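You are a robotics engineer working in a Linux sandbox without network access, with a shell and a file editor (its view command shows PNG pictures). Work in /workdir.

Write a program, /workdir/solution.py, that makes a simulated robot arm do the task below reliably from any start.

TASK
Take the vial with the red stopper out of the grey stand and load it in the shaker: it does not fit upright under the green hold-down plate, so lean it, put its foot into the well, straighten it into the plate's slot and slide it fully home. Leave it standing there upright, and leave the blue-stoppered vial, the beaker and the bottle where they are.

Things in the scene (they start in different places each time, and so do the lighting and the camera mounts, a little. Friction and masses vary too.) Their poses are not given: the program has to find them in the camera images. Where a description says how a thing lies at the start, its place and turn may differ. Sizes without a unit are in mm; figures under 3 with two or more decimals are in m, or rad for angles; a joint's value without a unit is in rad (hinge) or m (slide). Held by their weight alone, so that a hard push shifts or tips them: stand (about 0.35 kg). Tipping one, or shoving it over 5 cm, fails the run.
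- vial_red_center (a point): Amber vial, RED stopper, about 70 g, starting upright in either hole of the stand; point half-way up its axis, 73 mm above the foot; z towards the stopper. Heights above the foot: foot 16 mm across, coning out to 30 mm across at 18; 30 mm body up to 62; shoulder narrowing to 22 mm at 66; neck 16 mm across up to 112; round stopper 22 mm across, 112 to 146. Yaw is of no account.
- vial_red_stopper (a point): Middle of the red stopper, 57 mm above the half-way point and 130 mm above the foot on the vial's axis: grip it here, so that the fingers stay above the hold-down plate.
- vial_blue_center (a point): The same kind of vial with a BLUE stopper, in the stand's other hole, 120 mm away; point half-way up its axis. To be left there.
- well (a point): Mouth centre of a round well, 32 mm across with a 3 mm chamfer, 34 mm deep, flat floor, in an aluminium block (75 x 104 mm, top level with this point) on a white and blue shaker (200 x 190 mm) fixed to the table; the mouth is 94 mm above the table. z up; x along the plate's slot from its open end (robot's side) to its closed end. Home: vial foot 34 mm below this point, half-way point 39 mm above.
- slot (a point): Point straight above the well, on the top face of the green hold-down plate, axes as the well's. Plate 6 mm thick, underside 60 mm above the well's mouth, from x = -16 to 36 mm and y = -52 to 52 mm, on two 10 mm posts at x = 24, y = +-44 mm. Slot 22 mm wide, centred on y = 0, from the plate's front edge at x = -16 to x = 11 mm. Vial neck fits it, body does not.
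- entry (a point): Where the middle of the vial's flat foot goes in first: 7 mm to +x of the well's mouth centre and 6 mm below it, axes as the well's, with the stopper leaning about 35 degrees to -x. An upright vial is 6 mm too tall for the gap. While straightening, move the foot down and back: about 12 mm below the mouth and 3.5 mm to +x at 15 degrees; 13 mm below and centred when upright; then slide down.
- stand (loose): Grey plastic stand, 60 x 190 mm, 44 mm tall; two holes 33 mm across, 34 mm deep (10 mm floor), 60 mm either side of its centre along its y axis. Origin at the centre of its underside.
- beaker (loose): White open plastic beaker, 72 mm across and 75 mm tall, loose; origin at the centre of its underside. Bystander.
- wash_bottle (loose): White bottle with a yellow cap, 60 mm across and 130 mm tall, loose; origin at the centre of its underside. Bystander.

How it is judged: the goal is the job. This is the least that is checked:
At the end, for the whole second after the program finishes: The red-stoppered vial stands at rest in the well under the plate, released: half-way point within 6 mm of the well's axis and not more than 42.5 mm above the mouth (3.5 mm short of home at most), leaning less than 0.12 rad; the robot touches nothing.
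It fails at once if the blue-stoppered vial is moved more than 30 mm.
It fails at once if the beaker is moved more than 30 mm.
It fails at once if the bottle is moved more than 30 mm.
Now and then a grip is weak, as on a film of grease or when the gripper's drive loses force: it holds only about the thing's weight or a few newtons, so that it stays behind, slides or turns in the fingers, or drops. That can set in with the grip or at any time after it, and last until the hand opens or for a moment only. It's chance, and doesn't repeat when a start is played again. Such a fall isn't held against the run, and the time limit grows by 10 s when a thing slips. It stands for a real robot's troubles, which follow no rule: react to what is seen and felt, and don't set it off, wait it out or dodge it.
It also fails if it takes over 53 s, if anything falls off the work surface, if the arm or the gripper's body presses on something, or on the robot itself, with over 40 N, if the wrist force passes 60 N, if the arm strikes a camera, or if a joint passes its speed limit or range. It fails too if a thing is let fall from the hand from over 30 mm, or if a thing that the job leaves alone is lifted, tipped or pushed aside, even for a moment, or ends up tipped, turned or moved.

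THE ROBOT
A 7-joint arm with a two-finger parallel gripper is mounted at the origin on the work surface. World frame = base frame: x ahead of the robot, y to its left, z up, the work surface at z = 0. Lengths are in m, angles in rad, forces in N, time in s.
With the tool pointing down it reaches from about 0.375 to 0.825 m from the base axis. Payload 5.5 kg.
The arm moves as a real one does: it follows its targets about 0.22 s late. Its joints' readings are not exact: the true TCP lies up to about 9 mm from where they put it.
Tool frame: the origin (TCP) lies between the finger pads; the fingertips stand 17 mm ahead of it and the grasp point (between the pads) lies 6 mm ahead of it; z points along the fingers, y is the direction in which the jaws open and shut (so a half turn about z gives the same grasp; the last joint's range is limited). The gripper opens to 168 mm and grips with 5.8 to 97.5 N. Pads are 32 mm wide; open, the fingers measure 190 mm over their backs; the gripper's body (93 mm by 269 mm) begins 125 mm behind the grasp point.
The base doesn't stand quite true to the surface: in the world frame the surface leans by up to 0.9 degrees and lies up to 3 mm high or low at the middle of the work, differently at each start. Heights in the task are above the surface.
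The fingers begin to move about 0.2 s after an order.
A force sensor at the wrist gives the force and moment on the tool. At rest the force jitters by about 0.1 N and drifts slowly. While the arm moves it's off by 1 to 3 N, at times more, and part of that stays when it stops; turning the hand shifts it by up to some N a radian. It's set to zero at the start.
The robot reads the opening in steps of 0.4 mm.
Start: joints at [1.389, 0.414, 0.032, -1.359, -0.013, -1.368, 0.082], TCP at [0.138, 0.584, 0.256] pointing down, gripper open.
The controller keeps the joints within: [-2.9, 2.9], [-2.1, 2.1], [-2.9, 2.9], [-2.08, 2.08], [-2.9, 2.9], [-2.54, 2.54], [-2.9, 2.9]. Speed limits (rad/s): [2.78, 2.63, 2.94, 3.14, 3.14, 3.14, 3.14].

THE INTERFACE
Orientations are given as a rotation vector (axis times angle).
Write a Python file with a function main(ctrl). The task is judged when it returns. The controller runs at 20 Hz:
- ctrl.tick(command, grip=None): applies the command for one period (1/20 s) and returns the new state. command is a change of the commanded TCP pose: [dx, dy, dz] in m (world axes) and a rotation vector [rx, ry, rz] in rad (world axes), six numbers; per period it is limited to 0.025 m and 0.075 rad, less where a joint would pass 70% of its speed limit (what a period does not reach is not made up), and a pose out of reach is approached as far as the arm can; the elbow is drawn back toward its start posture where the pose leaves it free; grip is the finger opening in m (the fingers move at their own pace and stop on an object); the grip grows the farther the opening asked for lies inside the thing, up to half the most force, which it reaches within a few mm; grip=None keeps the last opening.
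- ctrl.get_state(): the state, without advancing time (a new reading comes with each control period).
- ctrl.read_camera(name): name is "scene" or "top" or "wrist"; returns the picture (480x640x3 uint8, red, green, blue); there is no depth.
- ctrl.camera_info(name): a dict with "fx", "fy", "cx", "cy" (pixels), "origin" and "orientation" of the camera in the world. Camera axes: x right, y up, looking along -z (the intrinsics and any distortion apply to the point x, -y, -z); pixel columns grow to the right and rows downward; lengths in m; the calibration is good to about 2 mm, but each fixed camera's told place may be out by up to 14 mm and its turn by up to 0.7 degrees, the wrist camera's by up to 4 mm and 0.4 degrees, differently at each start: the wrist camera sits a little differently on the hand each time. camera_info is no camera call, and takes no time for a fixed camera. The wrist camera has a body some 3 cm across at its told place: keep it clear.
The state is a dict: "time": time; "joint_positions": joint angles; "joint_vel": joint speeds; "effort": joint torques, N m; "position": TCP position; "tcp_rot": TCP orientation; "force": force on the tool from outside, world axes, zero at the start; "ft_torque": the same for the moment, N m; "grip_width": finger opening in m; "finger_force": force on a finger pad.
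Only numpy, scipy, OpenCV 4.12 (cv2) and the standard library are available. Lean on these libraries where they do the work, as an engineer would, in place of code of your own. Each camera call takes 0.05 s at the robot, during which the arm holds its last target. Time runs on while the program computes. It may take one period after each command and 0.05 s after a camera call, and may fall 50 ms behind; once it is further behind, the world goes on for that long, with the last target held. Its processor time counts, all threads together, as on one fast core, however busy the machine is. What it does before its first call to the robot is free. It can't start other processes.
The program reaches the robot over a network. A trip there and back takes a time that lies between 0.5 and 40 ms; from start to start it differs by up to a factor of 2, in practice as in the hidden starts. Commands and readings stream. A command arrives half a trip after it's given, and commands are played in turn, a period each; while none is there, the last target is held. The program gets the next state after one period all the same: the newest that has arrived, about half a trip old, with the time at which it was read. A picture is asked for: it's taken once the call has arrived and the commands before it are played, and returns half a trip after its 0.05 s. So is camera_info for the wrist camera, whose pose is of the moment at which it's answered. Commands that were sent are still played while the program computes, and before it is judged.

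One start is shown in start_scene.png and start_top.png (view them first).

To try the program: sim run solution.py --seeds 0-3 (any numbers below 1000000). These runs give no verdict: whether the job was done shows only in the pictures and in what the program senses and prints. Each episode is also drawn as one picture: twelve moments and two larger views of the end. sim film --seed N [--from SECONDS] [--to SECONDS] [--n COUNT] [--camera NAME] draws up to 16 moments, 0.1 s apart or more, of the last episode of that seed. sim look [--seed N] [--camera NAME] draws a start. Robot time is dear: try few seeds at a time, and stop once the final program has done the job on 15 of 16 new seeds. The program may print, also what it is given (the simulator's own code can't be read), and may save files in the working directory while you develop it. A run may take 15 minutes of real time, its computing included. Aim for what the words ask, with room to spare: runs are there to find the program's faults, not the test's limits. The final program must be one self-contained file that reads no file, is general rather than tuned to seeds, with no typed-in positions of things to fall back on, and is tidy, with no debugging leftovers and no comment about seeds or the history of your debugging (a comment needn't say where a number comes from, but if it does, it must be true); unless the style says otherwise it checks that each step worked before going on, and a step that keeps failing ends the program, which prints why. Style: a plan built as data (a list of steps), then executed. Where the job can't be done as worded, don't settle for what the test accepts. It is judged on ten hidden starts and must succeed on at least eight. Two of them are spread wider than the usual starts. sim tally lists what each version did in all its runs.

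```bash
cd /workdir; ls -la; sim --help; nproc; python3 -V
```

View /workdir/start_scene.png

View /workdir/start_top.png

```text
total 752
drwxr-xr-x  3 agent agent   4096 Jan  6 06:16 .
drwxr-xr-x 23 root  root    4096 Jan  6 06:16 ..
drwxr-xr-x  2 agent agent   4096 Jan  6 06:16 pics
-rw-r--r--  1 agent agent 362939 Jan  1  1970 start_scene.png
-rw-r--r--  1 agent agent 391380 Jan  1  1970 start_top.png
usage: sim [-h] {run,look,film,tally} ...

positional arguments:
  {run,look,film,tally}

options:
  -h, --help            show this help message and exit
4
Python 3.13.15
```

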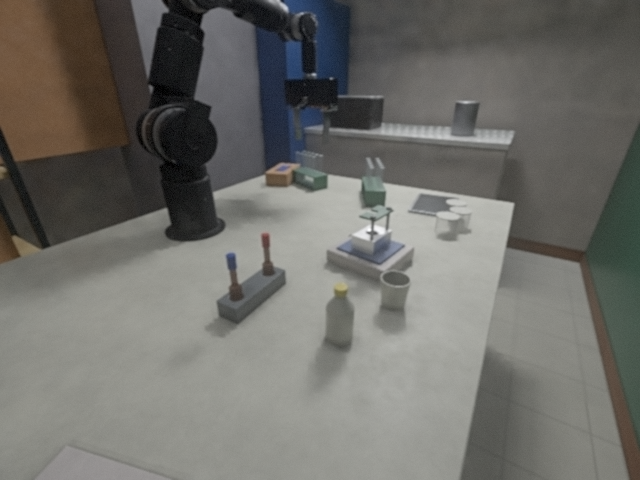

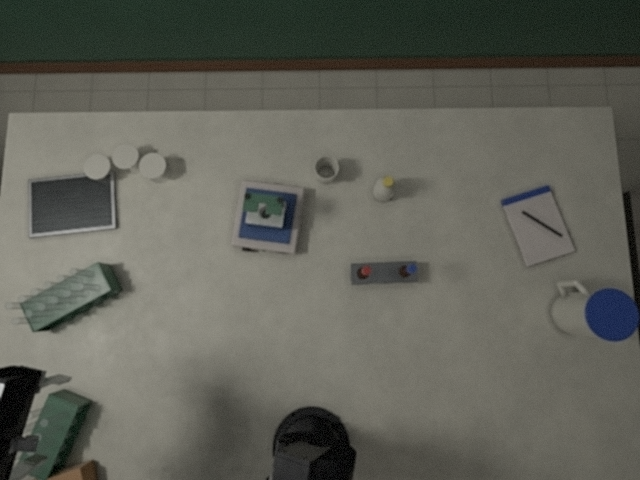

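```bash
cd /workdir; for c in run look film tally; do sim $c -h; done; ls pics; python3 -c "import cv2,scipy,numpy;print(cv2.__version__,scipy.__version__,numpy.__version__)"; python3 -c "import matplotlib"
```

```bash
cd /workdir; for s in 1 2 3; do sim look --seed $s; done; sim look --seed 1 --camera wrist; ls pics
```

```text
usage: sim run [-h] [--seeds SEEDS] [--film] program

positional arguments:
  program

options:
  -h, --help     show this help message and exit
  --seeds SEEDS
  --film
usage: sim look [-h] [--seed SEED] [--camera CAMERA]

options:
  -h, --help       show this help message and exit
  --seed SEED
  --camera CAMERA
usage: sim film [-h] [--seed SEED] [--from START] [--to STOP] [--n N]
                [--camera CAMERA]

options:
  -h, --help       show this help message and exit
  --seed SEED
  --from START
  --to STOP
  --n N
  --camera CAMERA
usage: sim tally [-h] [program]

positional arguments:
  program

options:
  -h, --help  show this help message and exit
4.12.0 1.16.1 2.3.5
Traceback (most recent call last):
  File "<string>", line 1, in <module>
    import matplotlib
ModuleNotFoundError: No module named 'matplotlib'
```

```text
picture: /workdir/pics/look_1.png
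picture: /workdir/pics/look_2.png
picture: /workdir/pics/look_3.png
picture: /workdir/pics/look_4.png
look_1.png
look_2.png
look_3.png
look_4.png
```

View /workdir/pics/look_1.png

View /workdir/pics/look_2.png

View /workdir/pics/look_3.png

View /workdir/pics/look_4.png

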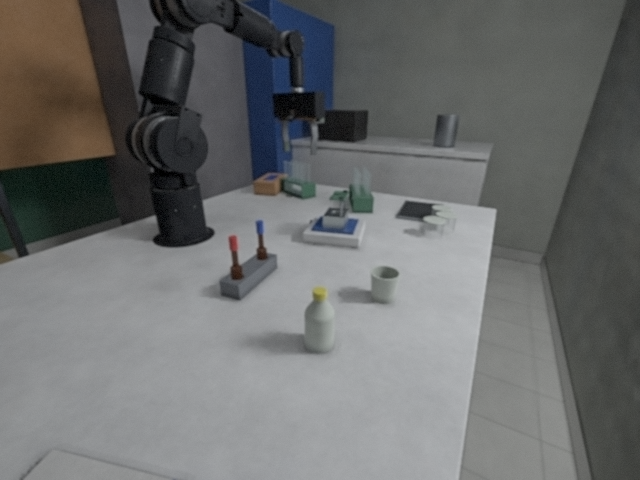

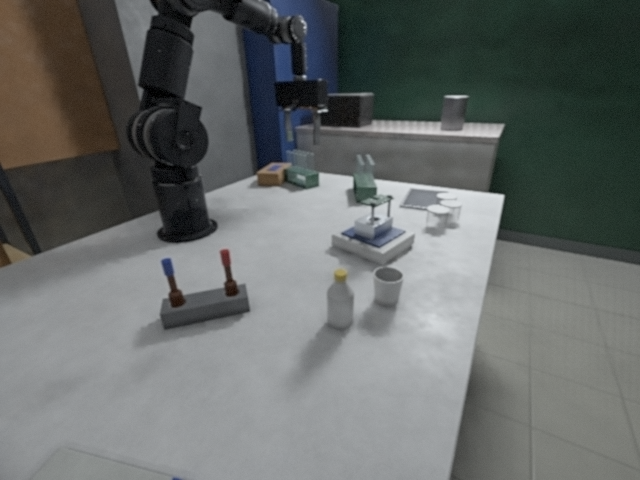

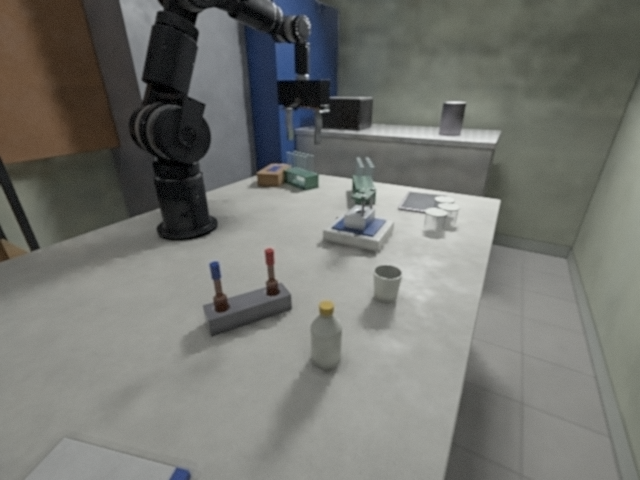

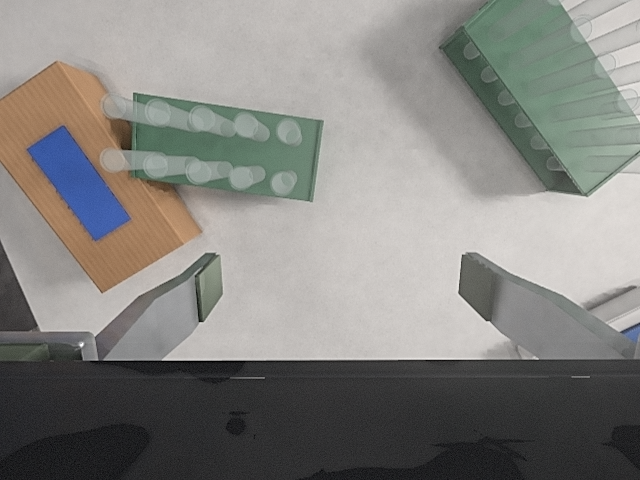

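```bash
cd /workdir; mkdir -p data; cat > probe0.py <<'E'
import numpy as np, cv2, pickle, time
def main(ctrl):
    s=ctrl.get_state(); print(s)
    out={}
    for n in ("scene","top","wrist"):
        i=ctrl.camera_info(n); print(n,i)
        out[n]=(ctrl.read_camera(n),i)
    out['s']=ctrl.get_state()
    pickle.dump(out,open('data/p0_%d.pkl'%int(time.time()*1000),'wb'))
    print([a for a in dir(ctrl) if not a.startswith('_')])
E
sim run probe0.py --seeds 0; ls data; for s in 4 5 6 7 8 9; do sim look --seed $s --camera top; done
```

```text
seed 0: ran (1.47 s)
  peaks (forces smoothed over 0.04 s; joint_speed as a share of its limit): {'wrist_N': 0.11, 'joint_speed': 0.0}
  printed:
    {'time': 0.0, 'joint_positions': array([ 1.38849682,  0.41456258,  0.03215775, -1.35975179, -0.01312301,
           -1.36840857,  0.08150564]), 'joint_vel': array([-1.67759884e-03, -7.02732660e-04, -1.60064447e-03,  2.40261097e-04,
            7.65670048e-04,  1.55280030e-03,  4.76653992e-05]), 'effort': array([-4.90843975e-03, -8.97313417e+01, -3.78309227e+00,  3.53870894e+01,
           -1.78544343e+00,  1.07295258e-02,  4.83493778e-03]), 'position': array([0.13771898, 0.58373408, 0.25500389]), 'tcp_rot': array([ 2.46291157e+00,  1.94940153e+00, -1.16416578e-03]), 'force': array([0., 0., 0.]), 'ft_torque': array([-0.00194126, -0.00125568, -0.00291996]), 'finger_force': 0.0, 'grip_width': 0.167653}
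    scene {'fx': 318.4907571888984, 'fy': 318.4907571888984, 'cx': 317.7469596395704, 'cy': 240.57128486693458, 'origin': array([ 0.95797289, -0.70353056,  0.49449719]), 'orientation': array([1.1000523 , 0.28594102, 0.46151267])}
    top {'fx': 440.6373117036887, 'fy': 440.6373117036887, 'cx': 322.3183281153258, 'cy': 236.79002743988627, 'origin': array([ 0.38697588, -0.04166027,  1.31643254]), 'orientation': array([ 0.13672519, -0.12685285, -1.5803587 ])}
    wrist {'fx': 353.52570913913723, 'fy': 353.52570913913723, 'cx': 319.26054544417894, 'cy': 235.94143597743036, 'origin': array([0.13773206, 0.66667935, 0.47708156]), 'orientation': array([-0.22704094,  0.0268614 , -0.23068511])}
    ['IKError', 'camera_info', 'get_state', 'read_camera', 'tick']
1 run
p0_1799216241659.pkl
picture: /workdir/pics/look_5.png
picture: /workdir/pics/look_6.png
picture: /workdir/pics/look_7.png
picture: /workdir/pics/look_8.png
picture: /workdir/pics/look_9.png
picture: /workdir/pics/look_10.png
```

```bash
cd /workdir; python3 -c "
import cv2,numpy as np
I=[cv2.imread(f'pics/look_{i}.png') for i in range(5,11)]
cv2.imwrite('m.png',np.vstack([np.hstack(I[:3]),np.hstack(I[3:])]))
import pickle,glob
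from scipy.spatial.transform import Rotation as R
d=pickle.load(open(glob.glob('data/p0*')[0],'rb'))
s=d['s'];i=d['wrist'][1];T=R.from_rotvec(s['tcp_rot'])
print(T.as_matrix().round(3));print(T.inv().apply(i['origin']-s['position']));print((T.inv()*R.from_rotvec(i['orientation'])).as_matrix().round(3))
"
```

View /workdir/m.png

```text
[[ 0.23   0.973 -0.   ]
 [ 0.973 -0.23  -0.001]
 [-0.001 -0.    -1.   ]]
[ 0.08052478 -0.01904341 -0.22215635]
[[-0.     0.974  0.225]
 [ 1.    -0.     0.   ]
 [ 0.     0.225 -0.974]]
```

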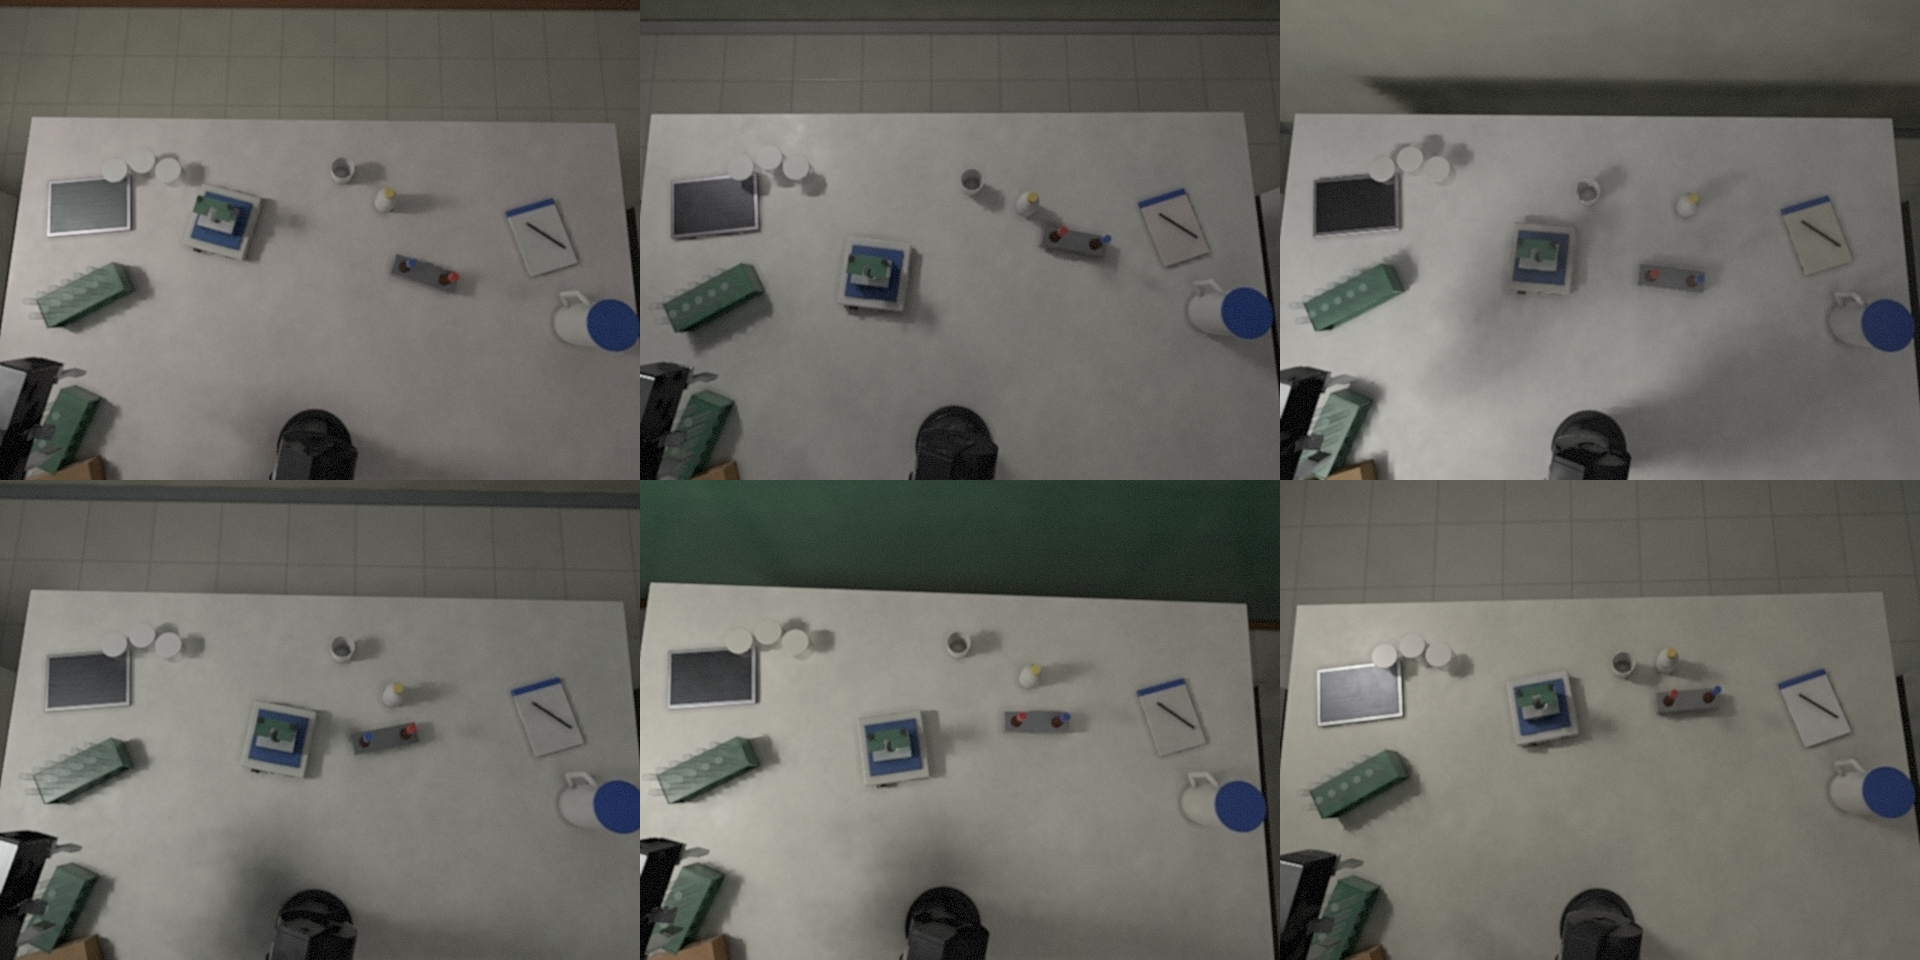

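```bash
cd /workdir; cat > probe1.py <<'E'
import numpy as np, cv2, pickle, time
from scipy.spatial.transform import Rotation as R
def back(i,uv,z):
    d=R.from_rotvec(i['orientation']).apply([(uv[0]-i['cx'])/i['fx'],-(uv[1]-i['cy'])/i['fy'],-1])
    return i['origin']+d*(z-i['origin'][2])/d[2]
def blobs(m,i,z):
    n,l,st,c=cv2.connectedComponentsWithStats(m.astype(np.uint8))
    return [(st[k,4],back(i,c[k],z)) for k in range(1,n) if st[k,4]>8]
def down(yaw,tilt=0): return R.from_euler('z',yaw)*R.from_euler('y',tilt)*R.from_euler('x',np.pi)
def main(ctrl):
    log=[];pics=[]
    s=ctrl.get_state(); P=s['position'].copy(); Q=R.from_rotvec(s['tcp_rot'])
    def tick(p,q,g=None):
        nonlocal P,Q
        s=ctrl.tick(np.r_[p-P,(q*Q.inv()).as_rotvec()],g);P,Q=p,q
        log.append((p.copy(),q.as_rotvec(),s));return s
    def move(p,q,g=None,v=.3,w=.9,wait=10):
        p=np.array(p);p0,q0=P,Q;rv=(q*q0.inv()).as_rotvec()
        n=int(max(np.linalg.norm(p-p0)/v,np.linalg.norm(rv)/w,.4)*20*1.5)
        for k in range(1,n+1):
            u=k/n;u=u*u*(3-2*u);tick(p0+(p-p0)*u,R.from_rotvec(rv*u)*q0,g)
        for k in range(wait): s=tick(p,q)
    def snap(tag,n='wrist'):
        im=ctrl.read_camera(n);i=ctrl.camera_info(n);pics.append((tag,n,im,i,ctrl.get_state()));return im,i
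    snap('s','scene');im,i=snap('t','top')
    h=cv2.cvtColor(cv2.GaussianBlur(im,(3,3),0),cv2.COLOR_RGB2HSV)
    ok=lambda p:.3<p[0]<.8 and abs(p[1])<.42
    red=max([b for b in blobs(((h[...,0]<8)|(h[...,0]>172))&(h[...,1]>120)&(h[...,2]>70),i,.15) if ok(b[1])],key=lambda b:b[0])[1]
    gr=max([b for b in blobs((h[...,0]>55)&(h[...,0]<90)&(h[...,1]>60),i,.16) if ok(b[1])],key=lambda b:b[0])[1]
    print(red,gr)
    move([gr[0]-.08,gr[1],.27],down(0),.06);snap('sh0')
    move([gr[0]-.08,gr[1],.21],down(0));snap('sh1')
    move([gr[0]-.09,gr[1],.22],down(0,-.35));snap('sh2')
    move([gr[0]-.01,gr[1],.22],down(0,.3));snap('sh3')
    move([red[0]-.03,red[1],.26],down(0));snap('v0')
    move([red[0],red[1],.2],down(0,.3));snap('v1');snap('v1','scene')
    move([red[0],red[1],.2],down(.5,.0));snap('v2')
    move([red[0],red[1],.3],down(0,.0),.0,wait=20);snap('closed')
    pickle.dump((log,pics),open('data/p1_%d.pkl'%int(time.time()),'wb'))
E
sim run probe1.py --seeds 0-1; python3 -c "
import pickle,glob,cv2,numpy as np
for k,f in enumerate(sorted(glob.glob('data/p1*'))):
    log,pics=pickle.load(open(f,'rb'))
    I=[p[2][...,::-1] for p in pics[2:]]
    cv2.imwrite(f'm{k}.png',np.vstack([np.hstack(I[j:j+3]) for j in (0,3,6)]))
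"
```

View /workdir/m0.png

View /workdir/m1.png

```text
seed 0: ran (14.97 s)
  peaks (forces smoothed over 0.04 s; joint_speed as a share of its limit): {'wrist_N': 2.11, 'joint_speed': 0.38}
  printed:
    [ 0.58979938 -0.08587692  0.15      ] [0.52876125 0.20209764 0.16      ]
seed 1: ran (15.62 s, 0.06 s of it while the program computed)
  peaks (forces smoothed over 0.04 s; joint_speed as a share of its limit): {'wrist_N': 2.07, 'joint_speed': 0.36}
  printed:
    [ 0.42246718 -0.17065593  0.15      ] [0.49133715 0.29585138 0.16      ]
seed 0 drawn, picture: /workdir/pics/film_3_0.png
seed 1 drawn, picture: /workdir/pics/film_3_1.png
2 run
```

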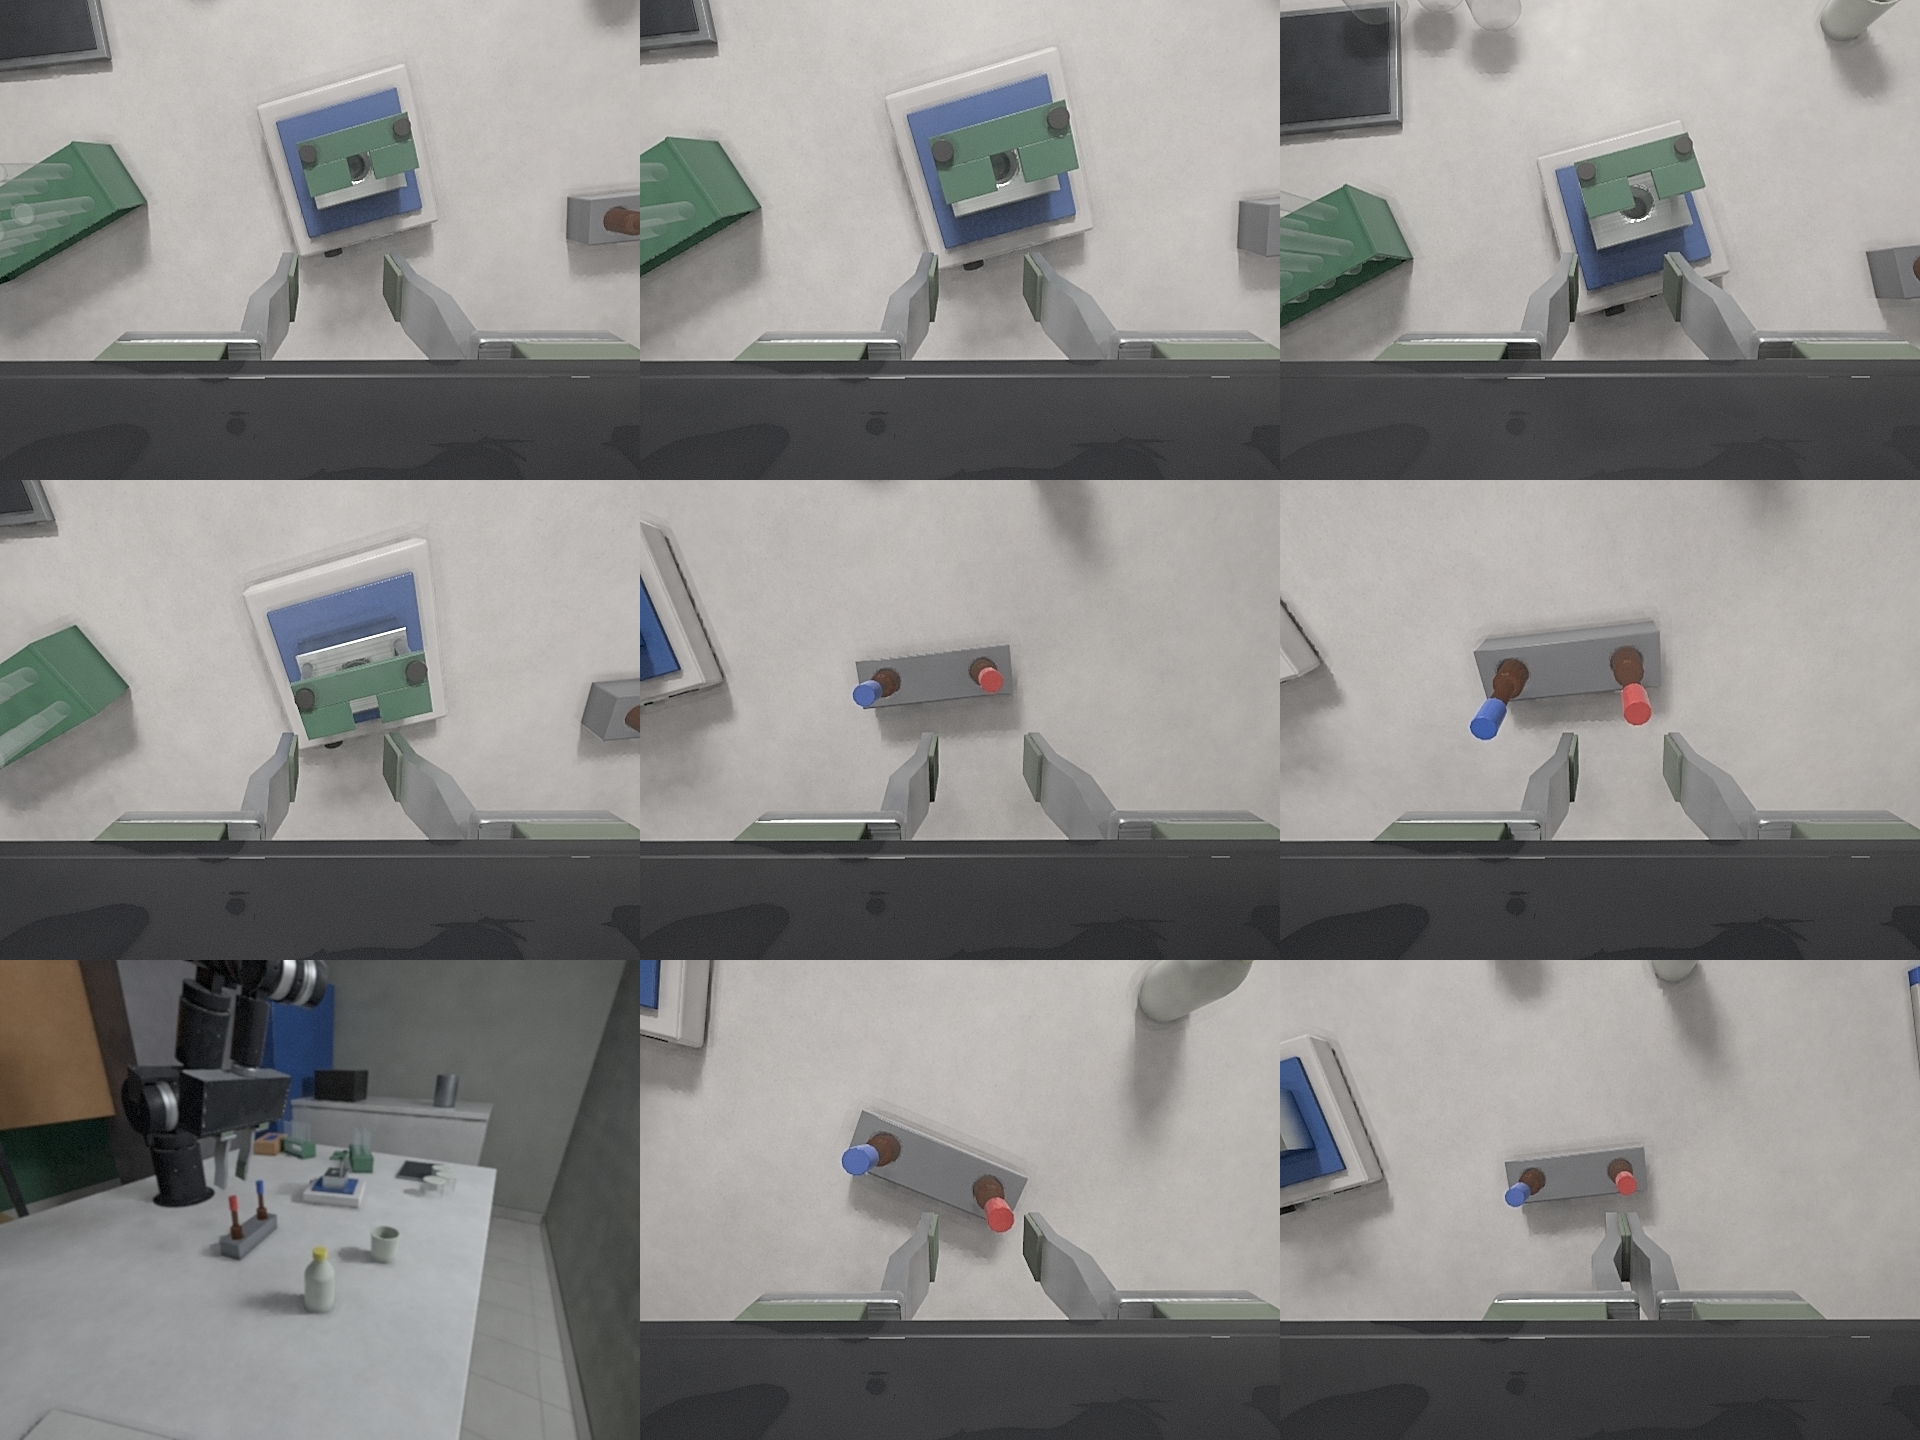

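```text
The path /workdir/m1.png does not exist. Please provide a valid path.
```

```bash
cd /workdir; cat > kin.py <<'E'
import pickle,glob,numpy as np
from scipy.spatial.transform import Rotation as R
from scipy.optimize import least_squares
np.set_printoptions(precision=4,suppress=True,linewidth=200)
log,pics=pickle.load(open(sorted(glob.glob('data/p1*'))[0],'rb'))
q=np.array([l[2]['joint_positions'] for l in log]);p=np.array([l[2]['position'] for l in log]);r=R.from_rotvec([l[2]['tcp_rot'] for l in log])
import itertools
def fk(q,L,sg,off):
    M=R.identity(len(q));P=np.zeros((len(q),3))
    for j,ax in enumerate('zyzyzyz'):
        M=M*R.from_euler(ax,q[:,j]*sg[j])
        if j%2==0: P=P+M.apply([0,0,L[j//2]])
    return P,M*R.from_euler('z',off)
best=[]
for sg in itertools.product([1,-1],repeat=7):
  for off in (0,np.pi/2,np.pi,-np.pi/2):
    best.append(((fk(q[::10],[1]*4,sg,off)[1]*r[::10].inv()).magnitude().mean(),sg,off))
best.sort();print(best[:3]);_,sg,off=best[0]
o=least_squares(lambda L:(fk(q,L,sg,off)[0]-p).ravel(),[.3]*4);print(o.x,np.abs(o.fun).max())
for k in range(0,len(log),3):
    c,cr,s=log[k];print(round(s['time'],2),(s['position']-c)*1e3,(R.from_rotvec(s['tcp_rot'])*R.from_rotvec(cr).inv()).as_rotvec()*1e3,s['force'].round(1),s['ft_torque'].round(2),s['joint_positions'].round(2),round(s['grip_width'],4))
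for t,n,im,i,s in pics:
    if n=='wrist':
        T=R.from_rotvec(s['tcp_rot']);print(T.inv().apply(i['origin']-s['position']),(T.inv()*R.from_rotvec(i['orientation'])).as_rotvec(),i['fx'],i['cx'],i['cy'])
E
python3 kin.py
```

View /workdir/pics/film_3_0.png

```text
[(np.float64(3.582569398681388e-16), (1, 1, 1, -1, 1, -1, 1), 3.141592653589793), (np.float64(0.13982056305773266), (1, 1, 1, -1, -1, -1, 1), 3.141592653589793), (np.float64(0.19684775777697566), (1, -1, 1, 1, 1, 1, 1), 3.141592653589793)]
[0.3658 0.4183 0.4115 0.4034] 0.04697048688486252
0.16 [-0.4199  0.4389 -0.0229] [-0.0046  0.0045  2.0456] [ 0.   0.1 -0. ] [-0.    0.    0.01] [ 1.39  0.41  0.03 -1.36 -0.01 -1.37  0.08] 0.1677
0.31 [-6.373   6.7062 -0.3462] [-0.0112  0.015  30.567 ] [0.  0.2 0. ] [ 0.   -0.    0.01] [ 1.39  0.41  0.03 -1.36 -0.01 -1.37  0.08] 0.1677
0.46 [-15.7272  16.0292  -0.6562] [-0.7328  0.1322 70.8774] [-1.3  0.8 -0.1] [0.07 0.1  0.01] [ 1.39  0.41  0.03 -1.37 -0.01 -1.37  0.09] 0.144
0.61 [-21.7282  22.6068  -0.9797] [ -0.6906  -0.3493 103.9588] [-0.6  1.2 -0.7] [ 0.04  0.04 -0.  ] [ 1.38  0.4   0.01 -1.39 -0.   -1.36  0.12] 0.1116
0.76 [-26.8173  28.8413  -0.6925] [  0.4273  -0.8554 132.6038] [-0.5  1.1 -1.7] [ 0.04  0.03 -0.  ] [ 1.36  0.38 -0.02 -1.41  0.01 -1.35  0.15] 0.0786
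0.91 [-31.25    33.9367  -0.8113] [  0.5822  -1.0793 156.2013] [-1.1  1.2 -1.1] [0.03 0.03 0.  ] [ 1.34  0.36 -0.05 -1.44  0.02 -1.34  0.2 ] 0.061
1.06 [-34.5883  37.6706  -0.8947] [  0.4994  -1.284  173.6722] [-2.5 -0.6  0.8] [0.03 0.03 0.  ] [ 1.32  0.33 -0.09 -1.47  0.03 -1.34  0.25] 0.06
1.21 [-36.569   39.9004  -0.8732] [  0.5609  -1.4535 184.0785] [-0.9  0.3 -1.5] [0.01 0.02 0.01] [ 1.29  0.32 -0.13 -1.5   0.04 -1.33  0.3 ] 0.06
1.36 [-37.1432  40.5633  -0.8092] [  0.6534  -1.5575 187.2626] [-0.4 -0.2  0.7] [0.01 0.01 0.01] [ 1.25  0.3  -0.17 -1.52  0.05 -1.33  0.36] 0.06
1.51 [-36.332   39.6546  -0.7226] [  0.7259  -1.5964 183.2214] [-1.8 -0.   0.3] [-0.01  0.    0.  ] [ 1.21  0.29 -0.2  -1.53  0.06 -1.32  0.41] 0.06
1.66 [-34.0457  37.2488  -0.59  ] [  0.9512  -1.8036 171.9511] [-2.6  1.5 -0.9] [-0.02 -0.    0.  ] [ 1.16  0.28 -0.24 -1.54  0.07 -1.32  0.46] 0.06
1.81 [-30.0844  33.486   -0.4039] [  2.0472  -2.9115 153.4465] [-2.6  1.1  1.2] [-0.01 -0.   -0.01] [ 1.11  0.28 -0.27 -1.54  0.07 -1.32  0.51] 0.06
1.96 [-25.4968  27.0694  -0.1859] [  3.7163  -3.8334 127.4219] [-2.2 -0.4 -0.5] [-0.06  0.01 -0.01] [ 1.06  0.28 -0.29 -1.54  0.08 -1.32  0.55] 0.06
2.11 [-18.709   20.1941   0.6887] [ 4.8031 -5.1528 94.8549] [-2.9 -0.1 -0.1] [-0.08 -0.   -0.01] [ 1.02  0.29 -0.3  -1.53  0.09 -1.33  0.58] 0.06
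2.26 [-10.9027  12.4159   0.3908] [ 2.1445 -3.2198 56.9005] [-1.   0.6 -0.1] [-0.04 -0.02 -0.02] [ 0.98  0.29 -0.31 -1.52  0.09 -1.33  0.61] 0.06
2.41 [-3.0553  3.2312  0.1726] [ 0.0948 -1.8305 16.9951] [-2.2 -0.6  0.2] [-0.04 -0.03 -0.01] [ 0.96  0.3  -0.31 -1.52  0.09 -1.34  0.62] 0.06
2.56 [-0.8469  0.8439 -0.3097] [0.8191 0.6055 1.4416] [-3.   0.5 -0.4] [ 0.01  0.04 -0.01] [ 0.94  0.3  -0.3  -1.52  0.09 -1.34  0.63] 0.06
2.71 [-0.0043  2.0319 -0.4989] [-0.0828  0.2087  1.7464] [-2.9  0.  -0.2] [0.03 0.02 0.  ] [ 0.93  0.3  -0.28 -1.52  0.08 -1.34  0.64] 0.06
2.92 [0.6509 1.4322 2.1853] [ 1.2016 -1.9171  0.5831] [-3.   0.1 -0. ] [ 0.    0.02 -0.01] [ 0.92  0.29 -0.27 -1.52  0.08 -1.34  0.64] 0.06
3.07 [-0.9337 -0.2721 14.9154] [-1.3578  1.361   0.0562] [-3.9 -0.5  0.8] [-0.06  0.1  -0.01] [ 0.91  0.29 -0.26 -1.53  0.07 -1.34  0.65] 0.06
3.22 [-0.3538  0.1954 27.6526] [ 1.8352 -1.6264  0.065 ] [-2.2  0.4  0.5] [ 0.02  0.02 -0.01] [ 0.91  0.29 -0.25 -1.55  0.07 -1.31  0.65] 0.06
3.37 [-0.0121  0.0501 27.6423] [ 1.6775 -2.4931 -0.7497] [-3.6 -0.1 -0.5] [ 0.01  0.02 -0.01] [ 0.9   0.3  -0.24 -1.58  0.07 -1.27  0.65] 0.06
3.52 [-0.2752 -0.7797 12.5747] [-2.522  -0.0393 -1.3269] [-4.3  0.  -1. ] [ 0.01  0.01 -0.01] [ 0.89  0.31 -0.23 -1.62  0.07 -1.23  0.65] 0.06
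3.67 [-0.3646 -0.3967  3.3466] [-2.3056  0.7797 -0.5939] [-3.1  0.3 -1.1] [ 0.01  0.01 -0.01] [ 0.89  0.32 -0.23 -1.63  0.07 -1.21  0.65] 0.06
3.82 [-0.222   0.65    0.8657] [-0.1232  0.6563  0.7371] [-2.5  0.4 -0.5] [ 0.03  0.03 -0.01] [ 0.88  0.32 -0.22 -1.64  0.07 -1.2   0.65] 0.06
3.97 [-0.1538  0.2928 -0.6026] [-1.7338  1.1005  0.6442] [-2.8  0.3 -0.5] [ 0.01  0.01 -0.01] [ 0.88  0.32 -0.21 -1.64  0.07 -1.2   0.65] 0.06
4.17 [ 2.3555  0.0207 -1.7417] [-0.8386 50.6163 -1.6152] [-2.9  0.8  0.1] [ 0.08  0.02 -0.01] [ 0.87  0.31 -0.2  -1.64  0.06 -1.19  0.66] 0.06
4.32 [ 6.8433 -1.3232 -5.2385] [ -3.2847 128.9085  -7.4834] [-1.3  0.2 -0.6] [ 0.05  0.03 -0.01] [ 0.9   0.28 -0.2  -1.69  0.03 -1.15  0.7 ] 0.06
4.47 [ 7.045  -2.7336 -5.8611] [ -8.6972 155.0461 -10.8043] [-2.4  0.4 -0.3] [ 0.03  0.27 -0.01] [ 0.99  0.22 -0.22 -1.78 -0.07 -1.05  0.81] 0.06
4.62 [ 3.4056 -3.0514 -2.9693] [-10.1116 101.0513  -7.7021] [-3.2  0.   0.1] [ 0.01  0.56 -0.03] [ 1.1   0.15 -0.24 -1.89 -0.2  -0.96  0.97] 0.06
4.77 [-1.7504  0.0335 -0.2911] [-4.2356 33.6524  3.3786] [-4.2  0.1 -0.6] [ 0.03  0.76 -0.  ] [ 1.18  0.11 -0.25 -1.96 -0.29 -0.9   1.09] 0.06
4.92 [-1.4889  1.5736  0.6763] [0.0446 9.0493 4.2137] [-3.8  0.4 -0.8] [ 0.03  0.73 -0.01] [ 1.2   0.1  -0.26 -1.98 -0.32 -0.88  1.13] 0.06
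5.07 [0.5581 0.2044 0.5948] [ 0.0045  1.6224 -0.9222] [-3.4 -0.1 -0.5] [ 0.01  0.7  -0.02] [ 1.21  0.1  -0.26 -1.99 -0.34 -0.88  1.14] 0.06
5.28 [-1.3286 -0.2351  0.3021] [ -0.5361 -16.7756  -1.6871] [-3.2  0.9 -0.2] [0.06 0.72 0.02] [ 1.21  0.1  -0.26 -1.99 -0.34 -0.88  1.15] 0.06
5.42 [-11.8082   1.9562   0.3052] [  2.7229 -79.0815   8.9985] [-5.   0.2 -1.6] [0.04 0.86 0.01] [ 1.2   0.1  -0.26 -1.98 -0.31 -0.88  1.11] 0.06
5.58 [-18.9032   0.3807   2.194 ] [   1.3247 -142.5465    5.4128] [-3.3  0.3 -0.6] [ 0.01  0.68 -0.01] [ 1.14  0.14 -0.26 -1.91 -0.22 -0.93  0.99] 0.06
5.72 [-21.8852  -2.206    3.0224] [  -6.5995 -184.7199   -2.5041] [-4.1  0.5 -0.7] [ 0.02  0.47 -0.01] [ 1.02  0.21 -0.24 -1.78 -0.1  -1.03  0.83] 0.06
5.88 [-21.3467  -2.5855   3.0232] [ -12.8409 -196.6978   -6.8454] [-3.3  0.2  0.3] [ 0.04  0.17 -0.01] [ 0.87  0.31 -0.2  -1.63  0.01 -1.17  0.68] 0.06
6.03 [-17.0447  -2.0302   2.0728] [ -14.3592 -175.0931   -8.2226] [-2.1  0.1  0.6] [ 0.05 -0.15 -0.01] [ 0.74  0.41 -0.15 -1.46  0.09 -1.33  0.58] 0.06
6.17 [-9.3476 -1.3719  0.2689] [ -11.8237 -119.274    -7.6805] [-1.8  0.2  0.5] [ 0.05 -0.44 -0.01] [ 0.63  0.52 -0.1  -1.31  0.13 -1.47  0.53] 0.06
6.33 [-0.4601 -1.5115 -1.9278] [ -8.0019 -48.6902  -7.1412] [-1.4  0.1 -0.6] [ 0.03 -0.63 -0.02] [ 0.56  0.58 -0.05 -1.21  0.15 -1.57  0.51] 0.06
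6.47 [ 0.7938 -1.7297 -1.5556] [ -5.3202 -16.6833  -4.5839] [-1.5 -0.3 -0.6] [-0.01 -0.6   0.01] [ 0.54  0.61 -0.03 -1.18  0.15 -1.61  0.5 ] 0.06
6.62 [-0.6857  0.8447  1.0931] [ 0.2248 -7.0273  0.7335] [-1.9  0.4  0.4] [ 0.03 -0.56 -0.01] [ 0.53  0.61 -0.01 -1.17  0.15 -1.62  0.5 ] 0.06
6.83 [-0.6331  2.1678  1.1651] [ 2.0052 -2.0594  1.9875] [-2.3  0.3 -0.2] [ 0.01 -0.59 -0.01] [ 0.52  0.61  0.   -1.17  0.14 -1.63  0.51] 0.06
6.98 [2.1847 9.9148 0.0593] [1.1428 3.8009 1.1463] [-1.7  0.8  0.6] [ 0.08 -0.62 -0.02] [ 0.51  0.61  0.01 -1.17  0.14 -1.63  0.51] 0.06
7.13 [ 2.9569 20.7564 -2.5627] [-2.4972 17.5574  0.6638] [-2.4  1.5  0.6] [ 0.07 -0.62 -0.01] [ 0.5   0.6   0.01 -1.19  0.14 -1.62  0.5 ] 0.06
7.28 [ 4.5128 34.1786 -3.209 ] [ 0.8615 23.8756  4.5186] [-2.   0.  -0.3] [ 0.14 -0.57 -0.04] [ 0.49  0.57  0.01 -1.23  0.13 -1.6   0.48] 0.06
7.43 [ 6.9531 43.7525 -2.9811] [ 1.0336 28.463   4.0813] [-1.8  0.8  0.8] [ 0.08 -0.55 -0.03] [ 0.48  0.53 -0.   -1.29  0.12 -1.57  0.45] 0.06
7.58 [ 8.7929 51.6259 -3.4934] [ 0.8214 33.4338  4.0384] [-2.7  0.8  0.3] [ 0.07 -0.5  -0.01] [ 0.46  0.48 -0.03 -1.35  0.12 -1.54  0.41] 0.06
7.73 [10.2664 57.5418 -3.7779] [ 0.7649 36.9714  4.1285] [-3.  -0.4  1.9] [ 0.07 -0.45 -0.02] [ 0.43  0.43 -0.05 -1.43  0.11 -1.5   0.36] 0.06
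7.88 [11.3699 61.3766 -3.8694] [ 0.8323 39.0809  4.089 ] [-2.2  1.2 -0.4] [ 0.04 -0.41 -0.01] [ 0.4   0.37 -0.08 -1.5   0.09 -1.47  0.3 ] 0.06
8.03 [12.0351 63.2088 -3.8578] [ 1.0334 39.925   4.0343] [-3.6  1.8 -0. ] [ 0.04 -0.34 -0.02] [ 0.37  0.32 -0.12 -1.56  0.08 -1.43  0.23] 0.06
8.18 [12.2554 63.0547 -3.7515] [ 1.3561 39.488   3.9073] [-2.6  0.3 -0.6] [ 0.02 -0.28 -0.01] [ 0.32  0.27 -0.15 -1.62  0.07 -1.4   0.16] 0.06
8.33 [12.0115 60.9284 -3.5409] [ 1.7499 37.778   3.6859] [-3.7 -0.2  0.3] [ 0.01 -0.22 -0.  ] [ 0.28  0.23 -0.19 -1.66  0.05 -1.37  0.08] 0.06
8.48 [11.2863 56.8078 -3.2189] [ 2.1172 34.826   3.3207] [-2.1  0.8 -1.1] [-0.01 -0.16 -0.01] [ 0.22  0.19 -0.22 -1.7   0.04 -1.35 -0.01] 0.06
8.63 [10.0649 50.6475 -2.7654] [ 2.3522 30.6639  2.7588] [-2.9  0.5 -0. ] [-0.01 -0.11 -0.  ] [ 0.17  0.17 -0.25 -1.72  0.04 -1.33 -0.09] 0.06
8.78 [ 8.3278 42.3925 -2.1619] [ 2.3672 25.3434  2.0157] [-2.  -0.5 -0.5] [-0.03 -0.06  0.  ] [ 0.11  0.15 -0.27 -1.73  0.04 -1.31 -0.17] 0.06
8.93 [ 5.9801 31.4511 -1.3142] [ 0.8607 19.1838  1.5305] [-4.  -0.  -1.1] [-0.04 -0.01 -0.01] [ 0.06  0.14 -0.29 -1.73  0.04 -1.3  -0.24] 0.06
9.08 [ 2.9234 17.9409 -0.2686] [-1.7859 12.3812  1.2395] [-2.8 -1.1 -0.1] [-0.05  0.03 -0.01] [ 0.02  0.14 -0.3  -1.73  0.04 -1.29 -0.3 ] 0.06
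9.23 [0.5104 6.2018 0.2267] [-1.0861  4.6515 -0.2215] [-2.4 -0.   0.4] [-0.01  0.01 -0.01] [-0.01  0.14 -0.31 -1.73  0.04 -1.28 -0.33] 0.06
9.38 [-0.7026  0.4589  0.6593] [-1.1819  0.8742 -3.5788] [-3.7 -0.5 -0.1] [-0.02  0.06 -0.02] [-0.03  0.13 -0.31 -1.73  0.04 -1.28 -0.34] 0.06
9.53 [-0.1304  0.4129  0.6677] [ 0.0899 -0.8541 -1.6433] [-3.   0.3 -0.1] [ 0.04  0.02 -0.01] [-0.04  0.13 -0.3  -1.73  0.04 -1.28 -0.34] 0.06
9.74 [-0.0986  1.5993  1.5886] [ 2.389  -7.6925  0.2633] [-2.6  0.6  0.3] [ 0.07  0.02 -0.01] [-0.05  0.13 -0.29 -1.74  0.04 -1.28 -0.34] 0.06
9.89 [-6.6566  0.6009 15.0959] [  0.4085 -76.1435   0.7016] [-3.3 -0.3  0.6] [-0.    0.05 -0.01] [-0.05  0.13 -0.28 -1.74  0.04 -1.28 -0.34] 0.06
10.04 [-12.5458   0.367   29.0291] [  -0.6809 -137.7956    0.0937] [-2.6 -0.1  1.8] [ 0.03  0.02 -0.01] [-0.07  0.18 -0.26 -1.7   0.03 -1.31 -0.33] 0.06
10.19 [-11.7      0.2567  28.5696] [  -1.2046 -137.0473    1.1208] [-2.5  1.2  2.1] [ 0.03 -0.27 -0.01] [-0.08  0.28 -0.22 -1.64  0.02 -1.36 -0.31] 0.06
10.34 [-4.6062  0.4798 12.3484] [ -0.0774 -67.5234   2.3493] [-0.  -1.  -0.2] [ 0.03 -0.6  -0.01] [-0.1   0.39 -0.19 -1.57  0.01 -1.41 -0.29] 0.06
10.49 [-1.0778  0.7975  0.8886] [  1.4068 -18.2822   2.0458] [-0.9  0.  -1.2] [ 0.04 -0.67 -0.01] [-0.11  0.44 -0.16 -1.53 -0.   -1.44 -0.27] 0.06
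10.64 [-0.5788  0.2087  1.4438] [ 0.0191 -7.8756  0.1476] [-2.1 -0.2  0.5] [ 0.01 -0.57  0.  ] [-0.12  0.45 -0.15 -1.52 -0.01 -1.46 -0.27] 0.06
10.79 [0.1501 0.2255 2.1136] [-0.4619 -6.1328  0.0665] [-2.1  0.3  0.5] [ 0.04 -0.6  -0.  ] [-0.12  0.45 -0.15 -1.52 -0.01 -1.46 -0.26] 0.06
11.05 [0.5277 0.1567 1.5335] [ -5.2499  15.7038 -32.2395] [-2.2  0.2  0.6] [ 0.03 -0.59  0.  ] [-0.13  0.45 -0.14 -1.52 -0.02 -1.46 -0.26] 0.06
11.2 [ 0.386   0.0933 -0.7252] [-12.9347  57.0626 -89.0672] [-1.6  0.1  0.2] [ 0.02 -0.66 -0.01] [-0.13  0.44 -0.13 -1.54 -0.02 -1.45 -0.28] 0.06
11.35 [-0.5038  0.5237 -1.2827] [ -18.4438   85.2558 -134.0111] [-1.6  1.   0.2] [ 0.05 -0.52 -0.01] [-0.13  0.4  -0.13 -1.58 -0.02 -1.4  -0.35] 0.06
11.5 [-0.5133  0.079  -0.3529] [ -21.4946   95.1833 -151.9314] [-2.1 -0.  -0.1] [ 0.09 -0.39 -0.01] [-0.14  0.35 -0.12 -1.64 -0.02 -1.34 -0.45] 0.06
11.65 [-0.9977 -0.8159  0.4283] [ -21.0687   87.7002 -138.5234] [-2.3 -0.7  0.2] [ 0.08 -0.23 -0.01] [-0.15  0.29 -0.12 -1.7  -0.02 -1.27 -0.57] 0.06
11.8 [-1.3504 -0.7843  0.9641] [-14.2364  60.5133 -94.6023] [-2.   0.2  0.1] [ 0.06 -0.08  0.01] [-0.17  0.24 -0.12 -1.76 -0.   -1.2  -0.68] 0.06
11.95 [-1.5083 -0.8235  1.4271] [ -6.2641  24.0472 -35.5123] [-1.9 -0.6  0.4] [0.03 0.02 0.  ] [-0.18  0.21 -0.12 -1.79  0.01 -1.17 -0.76] 0.06
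12.1 [-0.4482 -0.3255  1.1402] [-2.4841  7.473  -9.7257] [-1.3  0.  -0.5] [0.04 0.   0.  ] [-0.18  0.2  -0.12 -1.8   0.02 -1.15 -0.8 ] 0.06
12.25 [0.2502 0.5059 0.1799] [-0.4215  3.067  -1.0796] [-1.8 -0.  -0. ] [ 0.02  0.   -0.  ] [-0.18  0.2  -0.12 -1.81  0.02 -1.14 -0.81] 0.06
12.45 [ 0.5241  0.9635 -0.9719] [0.4599 0.645  7.2793] [-1.8 -0.4  0.2] [ 0.03  0.01 -0.  ] [-0.19  0.19 -0.12 -1.81  0.03 -1.14 -0.81] 0.06
12.6 [  0.6365   0.8461 -14.6573] [ 0.3314 -1.254  71.1578] [-1.2  0.1 -0.5] [ 0.04 -0.07 -0.  ] [-0.19  0.19 -0.12 -1.81  0.03 -1.14 -0.81] 0.06
12.75 [ -1.6901  -0.6099 -30.3442] [  1.4966   1.4427 136.6521] [-2.9 -1.7 -0.1] [ 0.    0.04 -0.  ] [-0.18  0.19 -0.12 -1.79  0.03 -1.17 -0.75] 0.0363
12.9 [ -0.8725  -0.9981 -37.3223] [  1.7484  -0.5031 172.0819] [ 0.   0.1 -0.2] [0.02 0.02 0.  ] [-0.18  0.17 -0.13 -1.76  0.03 -1.22 -0.65] 0.0054
13.05 [  0.1665  -0.5024 -34.2129] [  2.3744  -2.9128 160.0039] [-3.1  0.5  0.8] [ 0.03  0.02 -0.  ] [-0.17  0.15 -0.14 -1.71  0.03 -1.28 -0.52] 0.0004
13.2 [  1.0106  -0.0604 -20.2434] [ 3.0894 -5.2553 94.4173] [-2.6  0.5  1.7] [ 0.06  0.02 -0.01] [-0.17  0.14 -0.14 -1.67  0.03 -1.33 -0.41] 0.0004
13.35 [ 1.1774 -0.2056 -6.6283] [ 2.7359 -6.1825 29.5369] [-1.9 -0.1  0.4] [ 0.02 -0.01 -0.02] [-0.16  0.13 -0.15 -1.64  0.02 -1.36 -0.34] 0.0004
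13.5 [-0.3955 -0.6985 -2.2285] [ 1.7615 -2.4569  5.5349] [-3.1  0.3  0.2] [ 0.02  0.02 -0.01] [-0.16  0.13 -0.15 -1.63  0.02 -1.38 -0.32] 0.0004
13.65 [-1.0284 -1.1638 -0.7511] [ 0.7288 -0.7911 -1.8968] [-2.6 -0.  -0.3] [ 0.01  0.03 -0.01] [-0.16  0.13 -0.15 -1.63  0.02 -1.38 -0.31] 0.0004
13.8 [-0.438  -0.1492 -0.0398] [ 0.3014 -0.7395 -0.9209] [-2.5 -0.1 -0.3] [0.04 0.02 0.  ] [-0.16  0.13 -0.14 -1.63  0.02 -1.38 -0.31] 0.0004
13.95 [0.3879 1.2515 0.2926] [ 0.2109 -0.9699  2.1721] [-3.   0.3 -0.3] [ 0.04  0.02 -0.01] [-0.16  0.13 -0.14 -1.63  0.02 -1.38 -0.31] 0.0004
14.1 [0.6895 1.4944 0.537 ] [ 0.0171 -1.2778  2.8452] [-2.9  0.4 -0. ] [ 0.04  0.01 -0.  ] [-0.17  0.13 -0.14 -1.63  0.02 -1.38 -0.31] 0.0004
[ 0.0805 -0.0191 -0.2221] [2.1014 2.1012 0.2402] 353.52570913913723 319.26054544417894 235.94143597743036
[ 0.0805 -0.019  -0.2222] [2.1013 2.1013 0.2402] 353.52570913913723 319.26054544417894 235.94143597743036
[ 0.0805 -0.019  -0.2222] [2.1013 2.1013 0.2402] 353.52570913913723 319.26054544417894 235.94143597743036
[ 0.0805 -0.019  -0.2222] [2.1013 2.1013 0.2402] 353.52570913913723 319.26054544417894 235.94143597743036
[ 0.0805 -0.019  -0.2222] [2.1013 2.1013 0.2401] 353.52570913913723 319.26054544417894 235.94143597743036
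[ 0.0805 -0.019  -0.2222] [2.1013 2.1013 0.2402] 353.52570913913723 319.26054544417894 235.94143597743036
[ 0.0805 -0.019  -0.2222] [2.1013 2.1013 0.2402] 353.52570913913723 319.26054544417894 235.94143597743036
[ 0.0805 -0.019  -0.2222] [2.1013 2.1013 0.2402] 353.52570913913723 319.26054544417894 235.94143597743036
```

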